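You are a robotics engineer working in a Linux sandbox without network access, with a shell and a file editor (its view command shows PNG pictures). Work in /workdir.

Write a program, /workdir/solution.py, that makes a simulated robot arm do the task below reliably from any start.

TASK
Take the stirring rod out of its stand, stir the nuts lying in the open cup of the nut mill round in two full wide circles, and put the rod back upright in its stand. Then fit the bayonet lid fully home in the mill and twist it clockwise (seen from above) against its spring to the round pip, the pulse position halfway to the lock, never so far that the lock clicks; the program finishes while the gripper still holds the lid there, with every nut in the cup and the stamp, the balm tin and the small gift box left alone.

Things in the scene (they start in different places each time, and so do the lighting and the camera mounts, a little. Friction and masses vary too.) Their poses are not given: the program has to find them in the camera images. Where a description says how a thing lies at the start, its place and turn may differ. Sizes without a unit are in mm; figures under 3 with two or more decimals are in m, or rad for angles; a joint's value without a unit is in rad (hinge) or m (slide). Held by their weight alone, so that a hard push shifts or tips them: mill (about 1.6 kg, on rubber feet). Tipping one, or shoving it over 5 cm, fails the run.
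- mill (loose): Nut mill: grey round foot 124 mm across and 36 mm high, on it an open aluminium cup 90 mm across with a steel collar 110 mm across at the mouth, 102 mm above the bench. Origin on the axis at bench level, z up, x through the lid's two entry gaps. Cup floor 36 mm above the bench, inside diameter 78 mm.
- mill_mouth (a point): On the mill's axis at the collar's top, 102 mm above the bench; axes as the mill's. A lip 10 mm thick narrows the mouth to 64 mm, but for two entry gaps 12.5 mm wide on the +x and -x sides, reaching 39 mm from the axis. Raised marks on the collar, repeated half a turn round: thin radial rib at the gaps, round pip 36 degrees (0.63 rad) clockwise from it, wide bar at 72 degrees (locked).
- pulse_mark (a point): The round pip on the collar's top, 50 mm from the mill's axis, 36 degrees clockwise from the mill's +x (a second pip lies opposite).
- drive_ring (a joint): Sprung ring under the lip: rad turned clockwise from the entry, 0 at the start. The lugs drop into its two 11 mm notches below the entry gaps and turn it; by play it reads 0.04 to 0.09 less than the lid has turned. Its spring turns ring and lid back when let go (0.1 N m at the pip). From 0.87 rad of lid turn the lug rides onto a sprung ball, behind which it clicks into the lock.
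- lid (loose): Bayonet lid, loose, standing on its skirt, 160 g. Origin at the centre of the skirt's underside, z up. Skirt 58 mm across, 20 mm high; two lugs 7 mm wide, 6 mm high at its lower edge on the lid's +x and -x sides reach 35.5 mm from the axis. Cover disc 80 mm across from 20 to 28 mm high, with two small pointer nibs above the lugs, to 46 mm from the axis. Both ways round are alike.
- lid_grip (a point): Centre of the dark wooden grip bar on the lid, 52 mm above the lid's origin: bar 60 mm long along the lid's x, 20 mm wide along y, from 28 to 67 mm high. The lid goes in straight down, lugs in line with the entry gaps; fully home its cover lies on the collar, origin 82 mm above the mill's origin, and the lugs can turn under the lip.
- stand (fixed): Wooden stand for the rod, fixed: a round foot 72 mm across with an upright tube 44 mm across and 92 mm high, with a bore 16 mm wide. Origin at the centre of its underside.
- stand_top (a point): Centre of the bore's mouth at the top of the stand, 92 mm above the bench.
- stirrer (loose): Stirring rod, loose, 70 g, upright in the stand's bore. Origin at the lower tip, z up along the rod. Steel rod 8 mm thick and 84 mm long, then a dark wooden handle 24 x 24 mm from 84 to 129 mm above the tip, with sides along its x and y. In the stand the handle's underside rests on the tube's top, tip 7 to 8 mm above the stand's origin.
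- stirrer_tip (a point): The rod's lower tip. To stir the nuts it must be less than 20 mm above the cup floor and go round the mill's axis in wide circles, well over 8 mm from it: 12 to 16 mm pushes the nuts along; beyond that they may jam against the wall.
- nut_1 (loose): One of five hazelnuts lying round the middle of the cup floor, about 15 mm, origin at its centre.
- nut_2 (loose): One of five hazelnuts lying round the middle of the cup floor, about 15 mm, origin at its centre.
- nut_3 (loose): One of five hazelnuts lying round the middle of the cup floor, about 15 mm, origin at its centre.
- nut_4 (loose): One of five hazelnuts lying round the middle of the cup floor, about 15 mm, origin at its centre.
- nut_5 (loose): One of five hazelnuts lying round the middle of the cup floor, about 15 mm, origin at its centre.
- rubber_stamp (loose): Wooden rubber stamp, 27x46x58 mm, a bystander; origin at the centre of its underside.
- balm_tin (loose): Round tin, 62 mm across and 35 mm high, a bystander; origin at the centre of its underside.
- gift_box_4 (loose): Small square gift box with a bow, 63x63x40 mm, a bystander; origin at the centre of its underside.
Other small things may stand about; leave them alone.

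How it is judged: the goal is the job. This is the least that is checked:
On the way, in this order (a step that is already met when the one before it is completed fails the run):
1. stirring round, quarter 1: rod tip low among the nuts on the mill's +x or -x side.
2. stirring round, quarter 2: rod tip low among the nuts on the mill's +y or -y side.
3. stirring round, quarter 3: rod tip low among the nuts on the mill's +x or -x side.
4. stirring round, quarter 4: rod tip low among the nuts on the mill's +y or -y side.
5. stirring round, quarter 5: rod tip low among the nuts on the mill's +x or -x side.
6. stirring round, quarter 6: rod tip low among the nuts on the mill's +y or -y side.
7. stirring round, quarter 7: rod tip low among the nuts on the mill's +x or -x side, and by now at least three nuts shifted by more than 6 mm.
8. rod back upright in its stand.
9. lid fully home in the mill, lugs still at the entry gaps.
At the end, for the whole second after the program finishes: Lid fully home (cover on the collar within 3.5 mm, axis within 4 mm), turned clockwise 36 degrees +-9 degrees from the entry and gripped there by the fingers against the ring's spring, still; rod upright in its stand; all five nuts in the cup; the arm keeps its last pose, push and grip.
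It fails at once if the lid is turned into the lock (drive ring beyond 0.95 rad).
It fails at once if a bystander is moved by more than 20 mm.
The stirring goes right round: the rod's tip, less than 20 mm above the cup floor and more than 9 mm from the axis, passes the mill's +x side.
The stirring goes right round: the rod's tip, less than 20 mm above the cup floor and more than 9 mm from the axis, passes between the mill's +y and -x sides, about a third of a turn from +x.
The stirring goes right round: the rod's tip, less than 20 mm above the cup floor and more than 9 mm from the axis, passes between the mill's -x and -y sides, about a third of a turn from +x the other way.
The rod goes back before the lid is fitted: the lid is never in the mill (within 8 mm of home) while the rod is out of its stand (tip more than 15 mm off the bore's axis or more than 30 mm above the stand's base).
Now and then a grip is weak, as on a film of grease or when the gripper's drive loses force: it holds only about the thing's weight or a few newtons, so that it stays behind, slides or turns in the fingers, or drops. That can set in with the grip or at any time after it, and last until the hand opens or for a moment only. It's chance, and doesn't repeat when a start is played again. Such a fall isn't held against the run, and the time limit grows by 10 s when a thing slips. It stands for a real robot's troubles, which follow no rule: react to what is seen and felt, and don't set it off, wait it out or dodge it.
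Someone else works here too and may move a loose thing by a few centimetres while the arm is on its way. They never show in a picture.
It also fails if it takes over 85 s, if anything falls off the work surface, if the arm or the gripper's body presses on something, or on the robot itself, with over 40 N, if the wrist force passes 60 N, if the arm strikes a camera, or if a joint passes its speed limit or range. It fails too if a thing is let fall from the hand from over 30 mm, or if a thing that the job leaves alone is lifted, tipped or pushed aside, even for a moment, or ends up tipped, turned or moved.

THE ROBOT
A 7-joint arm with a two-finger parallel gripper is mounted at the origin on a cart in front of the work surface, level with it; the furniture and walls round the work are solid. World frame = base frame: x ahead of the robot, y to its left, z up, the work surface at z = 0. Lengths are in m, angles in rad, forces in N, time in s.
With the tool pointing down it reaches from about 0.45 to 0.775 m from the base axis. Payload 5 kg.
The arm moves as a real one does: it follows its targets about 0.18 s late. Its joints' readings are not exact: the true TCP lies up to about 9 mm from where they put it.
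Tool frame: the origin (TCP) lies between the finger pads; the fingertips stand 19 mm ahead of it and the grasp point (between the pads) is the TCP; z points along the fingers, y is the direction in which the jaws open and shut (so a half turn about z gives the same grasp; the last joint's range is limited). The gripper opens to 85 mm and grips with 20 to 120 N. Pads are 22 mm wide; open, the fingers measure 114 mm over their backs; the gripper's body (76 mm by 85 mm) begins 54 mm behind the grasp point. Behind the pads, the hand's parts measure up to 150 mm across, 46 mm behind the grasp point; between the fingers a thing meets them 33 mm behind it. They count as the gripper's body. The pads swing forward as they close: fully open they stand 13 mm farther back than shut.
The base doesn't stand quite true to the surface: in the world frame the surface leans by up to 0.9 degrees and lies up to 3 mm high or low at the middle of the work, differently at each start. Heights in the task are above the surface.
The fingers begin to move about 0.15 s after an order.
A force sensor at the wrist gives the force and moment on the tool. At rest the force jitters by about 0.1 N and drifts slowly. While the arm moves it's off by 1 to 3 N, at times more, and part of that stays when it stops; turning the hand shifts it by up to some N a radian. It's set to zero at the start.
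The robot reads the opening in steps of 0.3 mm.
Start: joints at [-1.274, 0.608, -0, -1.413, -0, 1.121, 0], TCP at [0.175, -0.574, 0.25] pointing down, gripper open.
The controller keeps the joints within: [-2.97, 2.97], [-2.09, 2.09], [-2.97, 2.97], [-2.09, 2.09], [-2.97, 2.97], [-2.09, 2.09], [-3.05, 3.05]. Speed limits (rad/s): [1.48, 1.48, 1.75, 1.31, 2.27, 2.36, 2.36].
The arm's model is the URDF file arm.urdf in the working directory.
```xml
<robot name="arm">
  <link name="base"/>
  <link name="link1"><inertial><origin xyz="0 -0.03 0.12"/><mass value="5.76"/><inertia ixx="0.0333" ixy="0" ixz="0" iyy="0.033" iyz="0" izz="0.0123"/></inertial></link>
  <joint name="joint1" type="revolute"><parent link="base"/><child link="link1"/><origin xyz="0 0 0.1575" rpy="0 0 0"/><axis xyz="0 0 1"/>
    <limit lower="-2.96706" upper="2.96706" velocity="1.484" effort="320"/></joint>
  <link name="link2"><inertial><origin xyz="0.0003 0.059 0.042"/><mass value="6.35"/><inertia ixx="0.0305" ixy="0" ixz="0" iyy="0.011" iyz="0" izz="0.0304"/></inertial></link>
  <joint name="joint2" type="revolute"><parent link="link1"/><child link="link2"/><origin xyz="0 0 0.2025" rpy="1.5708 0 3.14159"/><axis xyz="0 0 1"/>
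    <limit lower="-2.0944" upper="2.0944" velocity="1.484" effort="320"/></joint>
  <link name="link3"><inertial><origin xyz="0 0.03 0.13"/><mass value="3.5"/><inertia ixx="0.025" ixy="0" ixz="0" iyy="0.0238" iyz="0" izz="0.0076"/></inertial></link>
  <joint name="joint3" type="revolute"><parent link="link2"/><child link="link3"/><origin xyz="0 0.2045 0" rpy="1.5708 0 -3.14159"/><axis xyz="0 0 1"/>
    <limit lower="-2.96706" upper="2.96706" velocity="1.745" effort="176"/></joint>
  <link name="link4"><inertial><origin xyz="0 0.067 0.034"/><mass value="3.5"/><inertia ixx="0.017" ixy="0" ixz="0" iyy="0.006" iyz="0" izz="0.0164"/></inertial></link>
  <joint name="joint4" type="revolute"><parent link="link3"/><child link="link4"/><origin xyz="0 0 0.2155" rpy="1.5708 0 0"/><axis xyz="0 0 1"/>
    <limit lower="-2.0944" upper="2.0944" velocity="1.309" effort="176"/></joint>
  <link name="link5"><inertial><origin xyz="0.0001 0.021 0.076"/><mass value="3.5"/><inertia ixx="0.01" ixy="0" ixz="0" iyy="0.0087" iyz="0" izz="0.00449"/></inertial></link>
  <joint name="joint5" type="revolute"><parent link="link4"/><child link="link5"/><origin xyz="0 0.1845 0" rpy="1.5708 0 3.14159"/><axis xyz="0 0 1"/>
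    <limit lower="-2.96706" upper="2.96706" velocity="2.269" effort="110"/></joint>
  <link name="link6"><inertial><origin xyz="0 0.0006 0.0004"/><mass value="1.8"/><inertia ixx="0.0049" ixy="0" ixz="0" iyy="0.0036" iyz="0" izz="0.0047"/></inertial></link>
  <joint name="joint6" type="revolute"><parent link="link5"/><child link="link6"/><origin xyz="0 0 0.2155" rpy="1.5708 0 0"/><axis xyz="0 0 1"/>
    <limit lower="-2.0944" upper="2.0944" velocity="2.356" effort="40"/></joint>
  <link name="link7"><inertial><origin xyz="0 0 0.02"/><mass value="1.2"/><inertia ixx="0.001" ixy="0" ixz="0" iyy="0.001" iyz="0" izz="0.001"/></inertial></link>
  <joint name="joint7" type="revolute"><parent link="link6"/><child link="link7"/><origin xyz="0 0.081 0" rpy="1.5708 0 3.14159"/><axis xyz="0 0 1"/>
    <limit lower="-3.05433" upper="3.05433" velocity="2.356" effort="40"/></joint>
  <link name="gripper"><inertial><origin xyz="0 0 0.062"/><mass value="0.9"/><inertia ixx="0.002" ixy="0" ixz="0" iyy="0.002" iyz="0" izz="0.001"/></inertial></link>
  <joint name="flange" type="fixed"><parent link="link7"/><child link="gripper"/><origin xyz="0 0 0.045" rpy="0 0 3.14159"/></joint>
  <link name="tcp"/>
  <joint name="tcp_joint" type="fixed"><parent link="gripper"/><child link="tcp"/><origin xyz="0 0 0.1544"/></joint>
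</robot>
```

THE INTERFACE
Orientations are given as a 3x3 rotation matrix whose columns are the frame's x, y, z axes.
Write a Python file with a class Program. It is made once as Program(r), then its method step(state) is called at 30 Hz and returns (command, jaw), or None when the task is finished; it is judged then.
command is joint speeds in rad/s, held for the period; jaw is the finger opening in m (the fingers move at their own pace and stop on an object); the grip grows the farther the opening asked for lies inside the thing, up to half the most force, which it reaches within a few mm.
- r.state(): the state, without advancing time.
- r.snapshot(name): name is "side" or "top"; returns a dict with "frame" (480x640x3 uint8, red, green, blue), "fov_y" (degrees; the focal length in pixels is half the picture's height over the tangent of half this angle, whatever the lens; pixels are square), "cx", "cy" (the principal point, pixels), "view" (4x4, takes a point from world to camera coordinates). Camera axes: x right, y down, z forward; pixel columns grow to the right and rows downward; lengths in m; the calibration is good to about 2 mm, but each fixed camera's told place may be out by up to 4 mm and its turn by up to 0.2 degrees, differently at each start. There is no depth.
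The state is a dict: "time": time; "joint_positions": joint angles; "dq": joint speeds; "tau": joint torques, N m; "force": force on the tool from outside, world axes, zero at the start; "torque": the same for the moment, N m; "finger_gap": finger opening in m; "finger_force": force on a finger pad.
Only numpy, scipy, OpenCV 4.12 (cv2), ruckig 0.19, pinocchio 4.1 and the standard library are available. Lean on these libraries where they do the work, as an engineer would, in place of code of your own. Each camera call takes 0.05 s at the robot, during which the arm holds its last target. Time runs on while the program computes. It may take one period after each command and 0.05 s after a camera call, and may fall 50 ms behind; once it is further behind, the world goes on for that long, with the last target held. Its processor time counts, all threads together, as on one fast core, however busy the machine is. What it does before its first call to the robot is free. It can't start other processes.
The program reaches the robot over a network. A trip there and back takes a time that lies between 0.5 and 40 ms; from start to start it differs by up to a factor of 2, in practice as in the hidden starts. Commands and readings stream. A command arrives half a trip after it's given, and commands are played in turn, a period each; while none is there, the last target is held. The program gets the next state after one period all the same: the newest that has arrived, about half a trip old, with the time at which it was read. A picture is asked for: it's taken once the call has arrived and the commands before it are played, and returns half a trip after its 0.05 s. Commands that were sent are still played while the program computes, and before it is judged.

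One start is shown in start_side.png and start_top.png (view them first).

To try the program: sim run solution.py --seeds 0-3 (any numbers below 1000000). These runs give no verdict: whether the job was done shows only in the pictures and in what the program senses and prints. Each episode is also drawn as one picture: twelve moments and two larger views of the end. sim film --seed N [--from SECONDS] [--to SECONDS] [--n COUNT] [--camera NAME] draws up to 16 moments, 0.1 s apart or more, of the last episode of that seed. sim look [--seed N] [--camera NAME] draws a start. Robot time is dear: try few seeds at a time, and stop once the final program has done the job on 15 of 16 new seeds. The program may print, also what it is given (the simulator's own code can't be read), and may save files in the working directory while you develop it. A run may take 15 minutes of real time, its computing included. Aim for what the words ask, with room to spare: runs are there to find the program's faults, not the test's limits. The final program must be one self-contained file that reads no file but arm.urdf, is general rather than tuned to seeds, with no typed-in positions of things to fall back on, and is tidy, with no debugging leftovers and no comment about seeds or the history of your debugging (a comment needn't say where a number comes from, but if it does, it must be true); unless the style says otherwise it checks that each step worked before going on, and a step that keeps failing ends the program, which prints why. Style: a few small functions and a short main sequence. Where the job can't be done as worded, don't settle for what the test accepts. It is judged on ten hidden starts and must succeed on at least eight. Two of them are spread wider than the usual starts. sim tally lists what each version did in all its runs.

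View /workdir/start_side.png

View /workdir/start_top.png

```bash
cd /workdir; ls -la; sim --help; sim run --help; sim look --help; nproc; python -V
```

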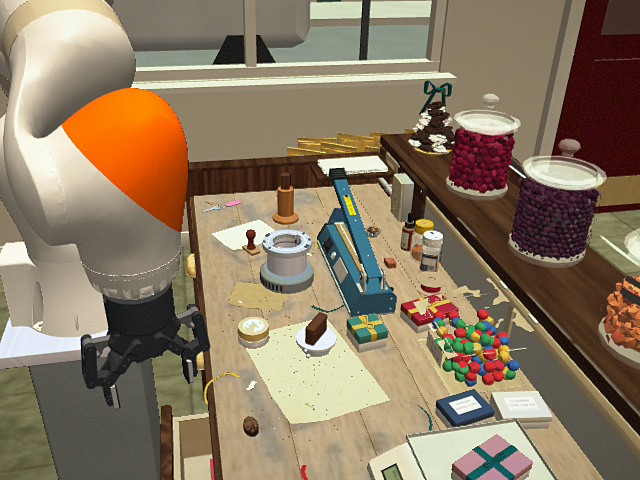

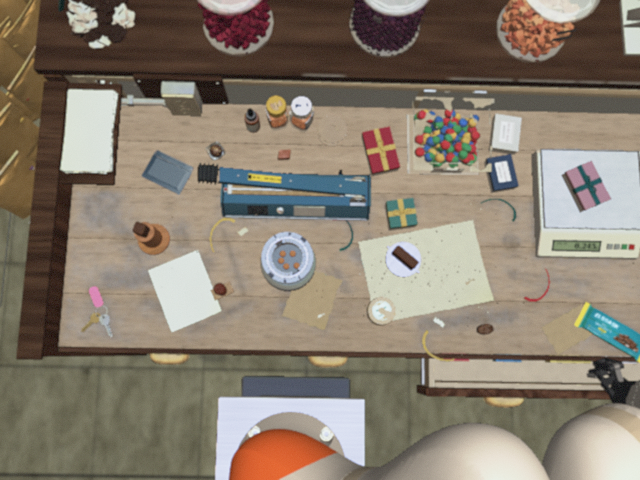

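```text
total 1036
drwxr-xr-x  3 agent agent   4096 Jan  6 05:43 .
drwxr-xr-x 23 root  root    4096 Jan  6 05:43 ..
-rw-r--r--  1 agent agent   3293 Jan  1  1970 arm.urdf
drwxr-xr-x  2 agent agent   4096 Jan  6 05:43 pics
-rw-r--r--  1 agent agent 545755 Jan  1  1970 start_side.png
-rw-r--r--  1 agent agent 492467 Jan  1  1970 start_top.png
usage: sim [-h] {run,look,film,tally} ...

positional arguments:
  {run,look,film,tally}

options:
  -h, --help            show this help message and exit
usage: sim run [-h] [--seeds SEEDS] [--film] program

positional arguments:
  program

options:
  -h, --help     show this help message and exit
  --seeds SEEDS
  --film
usage: sim look [-h] [--seed SEED] [--camera CAMERA]

options:
  -h, --help       show this help message and exit
  --seed SEED
  --camera CAMERA
4
Python 3.13.15
```

```bash
cd /workdir; for s in 0 1 2 3; do sim look --seed $s; done; ls pics; sim tally; sim film --help
cat > grab.py <<'E'
import numpy as np, cv2, time, os
class Program:
    def __init__(s,r):
        s.r=r
        d={}
        for n in ("side","top"):
            for k in range(3):
                a=r.snapshot(n)
                d[f"{n}_frame{k}"]=a["frame"]
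            for k in ("fov_y","cx","cy","view"): d[f"{n}_{k}"]=a[k]
            print({k:v for k,v in a.items() if k!="frame"})
        print(r.state())
        os.makedirs("data",exist_ok=True)
        np.savez_compressed(f"data/s{len(os.listdir('data')):03d}.npz",**d)
    def step(s,st): return None
E
time sim run grab.py --seeds 0
```

```text
picture: /workdir/pics/look_1.png
picture: /workdir/pics/look_2.png
picture: /workdir/pics/look_3.png
picture: /workdir/pics/look_4.png
look_1.png
look_2.png
look_3.png
look_4.png
no runs yet
usage: sim film [-h] [--seed SEED] [--from START] [--to STOP] [--n N]
                [--camera CAMERA]

options:
  -h, --help       show this help message and exit
  --seed SEED
  --from START
  --to STOP
  --n N
  --camera CAMERA
seed 0: ran (1.76 s, 0.16 s of it while the program computed)
  peaks (forces smoothed over 0.04 s; joint_speed as a share of its limit): {'wrist_N': 0.03, 'joint_speed': 0.0}
  printed:
    {'fov_y': 42.68876345076535, 'cx': 308.34300279754495, 'cy': 245.3522248044472, 'view': array([[ 0.96780444, -0.25076313, -0.0217351 , -0.46801303],
           [-0.1403633 , -0.46600524, -0.87357728,  0.12835452],
           [ 0.2089323 ,  0.84850278, -0.48619988,  1.29136275],
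           [ 0.        ,  0.        ,  0.        ,  1.        ]])}
    {'fov_y': 42.238333834268936, 'cx': 316.8832109010481, 'cy': 243.1539993267543, 'view': array([[ 0.00401523, -0.99997487, -0.00584268, -0.01860885],
           [-0.9841599 , -0.00291604, -0.17725912,  0.49960386],
           [ 0.17723762,  0.00646187, -0.98414687,  1.31736723],
           [ 0.        ,  0.        ,  0.        ,  1.        ]])}
    {'time': 0.3, 'joint_positions': array([-1.27400151e+00,  6.07839048e-01,  3.77537975e-05, -1.41321536e+00,
           -1.55758574e-05,  1.12063786e+00,  6.19497832e-06]), 'dq': array([-1.40652114e-03,  8.70483527e-04,  1.57189572e-03,  6.77877565e-04,
            1.58005017e-03,  8.63274182e-05, -1.59566196e-03]), 'tau': array([-1.21130159e-01, -5.79057126e+01, -4.90890111e-01,  2.38159672e+01,
           -6.74356204e-01, -8.65650200e-03,  3.41694872e-02]), 'force': array([-0.08225281,  0.01117061, -0.10341247]), 'torque': array([-0.01872119,  0.0178948 , -0.01183506]), 'finger_force': 0.0, 'finger_gap': 0.08539999999999999}
1 run

real	0m8.930s
user	0m0.037s
sys	0m0.004s
```

View /workdir/pics/look_1.png

View /workdir/pics/look_2.png

View /workdir/pics/look_3.png

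View /workdir/pics/look_4.png

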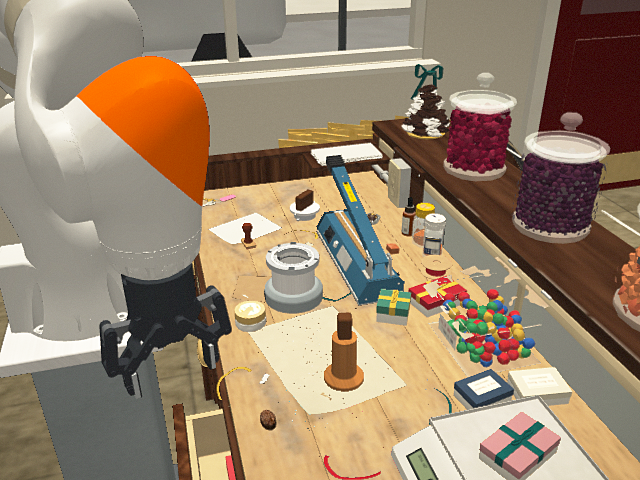

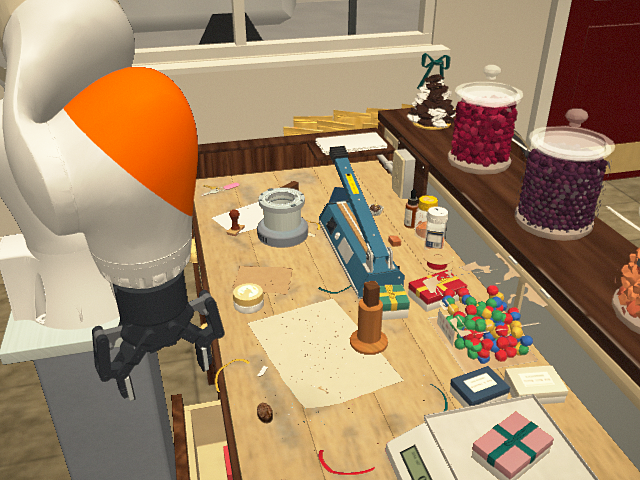

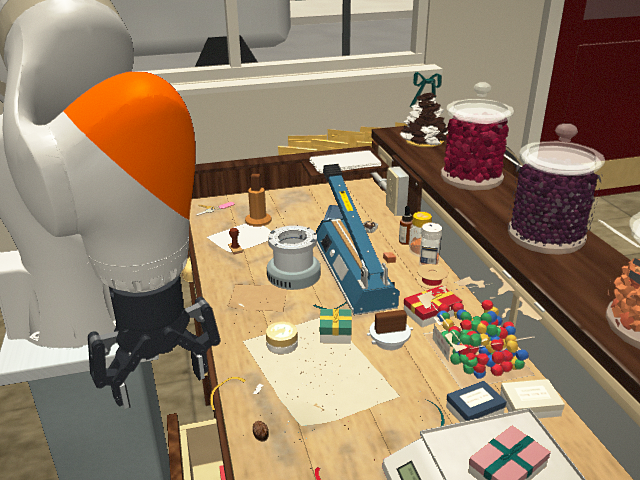

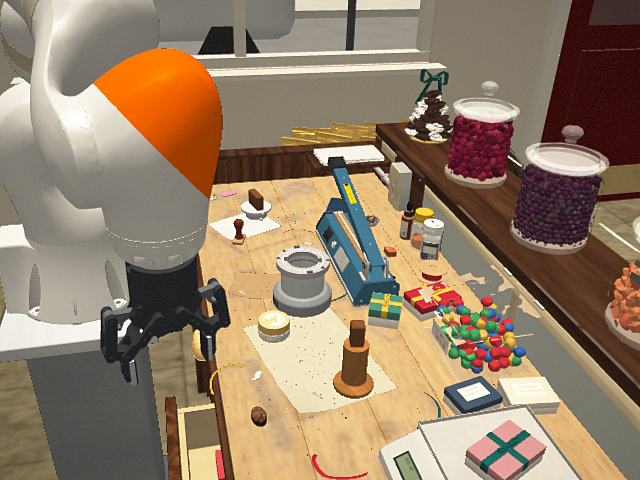

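```bash
cd /workdir; sed -i '/print(/d' grab.py; sed -i 's|f"data/s{len(os.listdir(.data.)):03d}.npz"|f"data/t{time.time_ns()}_{d[\x27top_cx\x27]:.3f}.npz"|' grab.py; tail -3 grab.py; for s in $(seq 1 15); do sim run grab.py --seeds $s >/dev/null; mv data/t*.npz data/s$(printf %03d $s).npz; done; ls data pics
cat > m.py <<'E'
import numpy as np,cv2,glob
fs=sorted(glob.glob('data/s*.npz'))
T=[];S=[]
for f in fs:
    d=np.load(f); T.append(d['top_frame0'][150:370,80:520,::-1]); S.append(d['side_frame0'][150:420,160:480,::-1])
cv2.imwrite('t.png',np.vstack([np.hstack(T[i:i+4]) for i in range(0,16,4)]))
cv2.imwrite('s.png',np.vstack([np.hstack(S[i:i+4]) for i in range(0,16,4)]))
d=np.load(fs[0]);
for n in('top','side'):print(np.std(d[n+'_frame0'].astype(float)-d[n+'_frame1'])/1.41)
E
python m.py
```

View /workdir/t.png

View /workdir/s.png

```text
        os.makedirs("data",exist_ok=True)
        np.savez_compressed(f"data/t{time.time_ns()}_{d['top_cx']:.3f}.npz",**d)
    def step(s,st): return None
data:
s000.npz
s001.npz
s002.npz
s003.npz
s004.npz
s005.npz
s006.npz
s007.npz
s008.npz
s009.npz
s010.npz
s011.npz
s012.npz
s013.npz
s014.npz
s015.npz

pics:
look_1.png
look_2.png
look_3.png
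look_4.png
2.0438625336915406
2.0439755661626315
```

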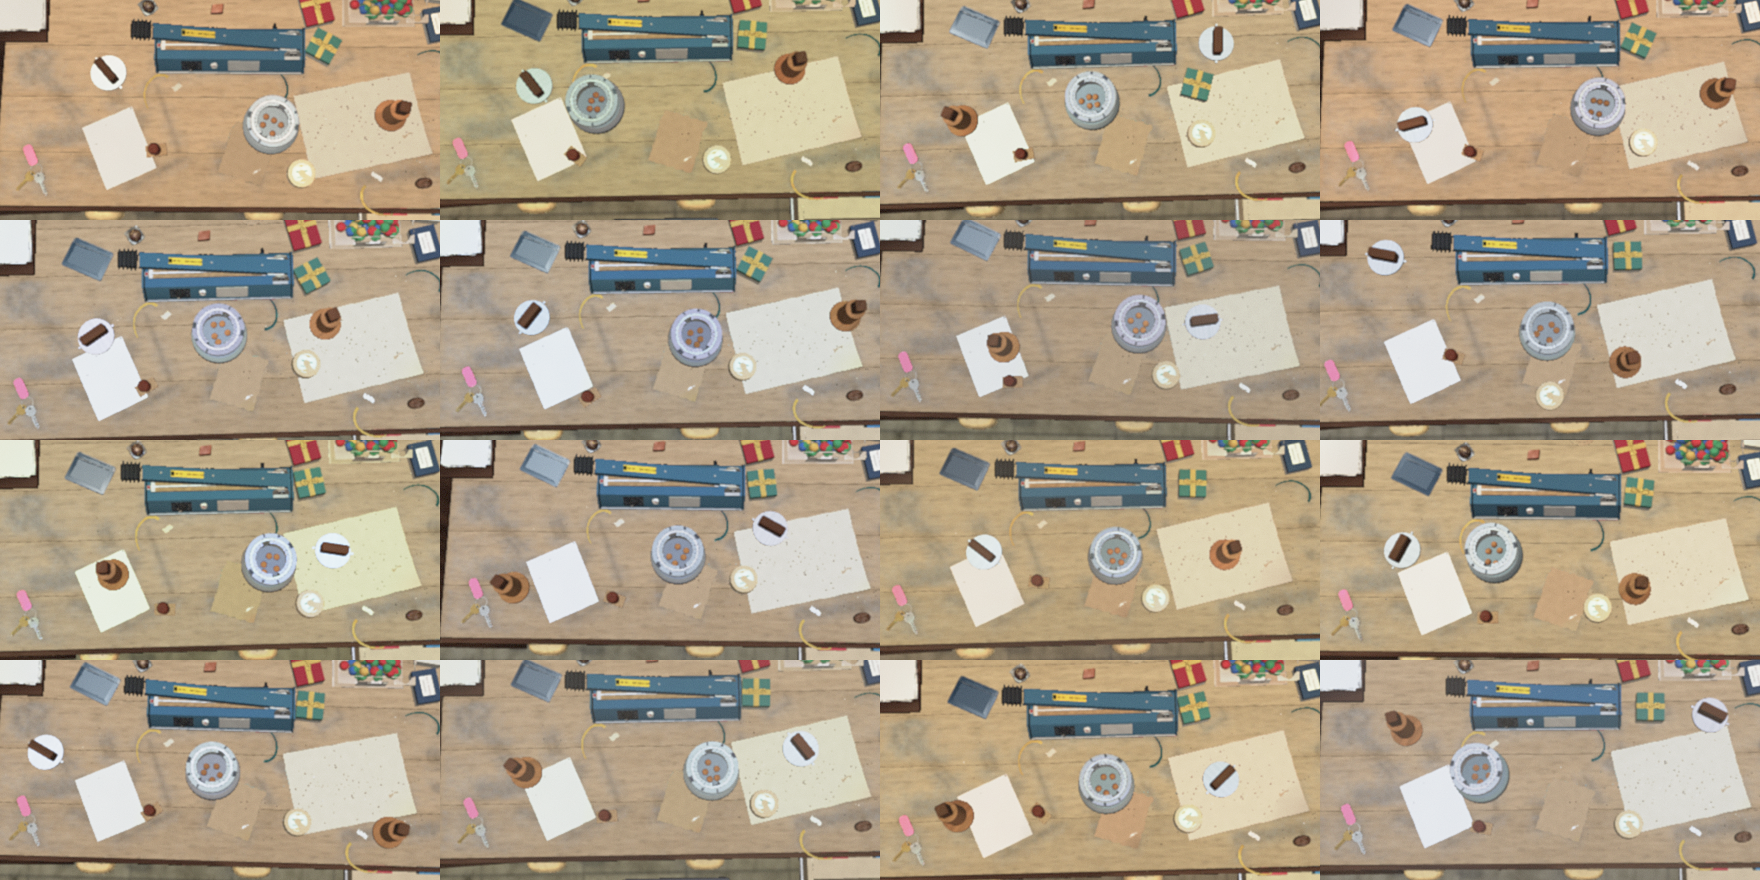

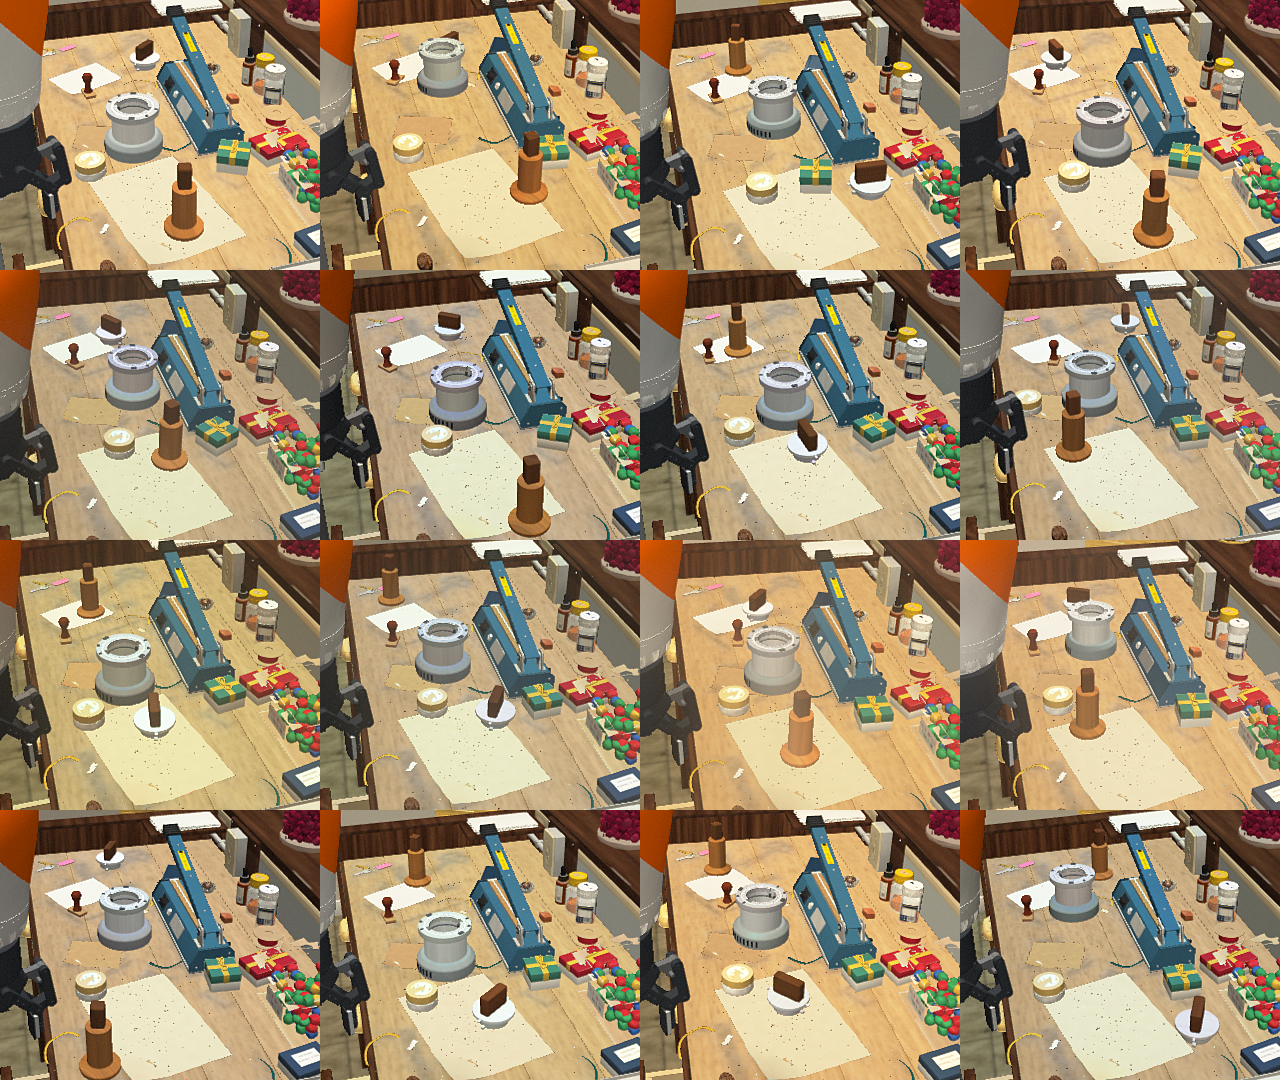

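```bash
cd /workdir; cat > z.py <<'E'
import numpy as np,cv2
def crop(s,n,x,y,h=40,k=6):
    d=np.load(f'data/s{s:03d}.npz'); im=np.mean([d[f'{n}_frame{i}'] for i in range(3)],0).astype(np.uint8)[...,::-1]
    return cv2.resize(im[y-h:y+h,x-h:x+h],None,fx=k,fy=k,interpolation=cv2.INTER_CUBIC)
R=[[crop(0,'top',352,274),crop(0,'top',188,222),crop(0,'top',473,263),crop(6,'top',339,253)],
[crop(0,'side',293,273),crop(6,'side',327,320),crop(0,'side',344,350),crop(5,'side',297,275)],
[crop(4,'top',298,262),crop(6,'top',402,252),crop(6,'top',203,276),crop(7,'top',385,291)]]
cv2.imwrite('z.png',np.vstack([np.hstack(r) for r in R]))
E
python z.py
```

View /workdir/z.png

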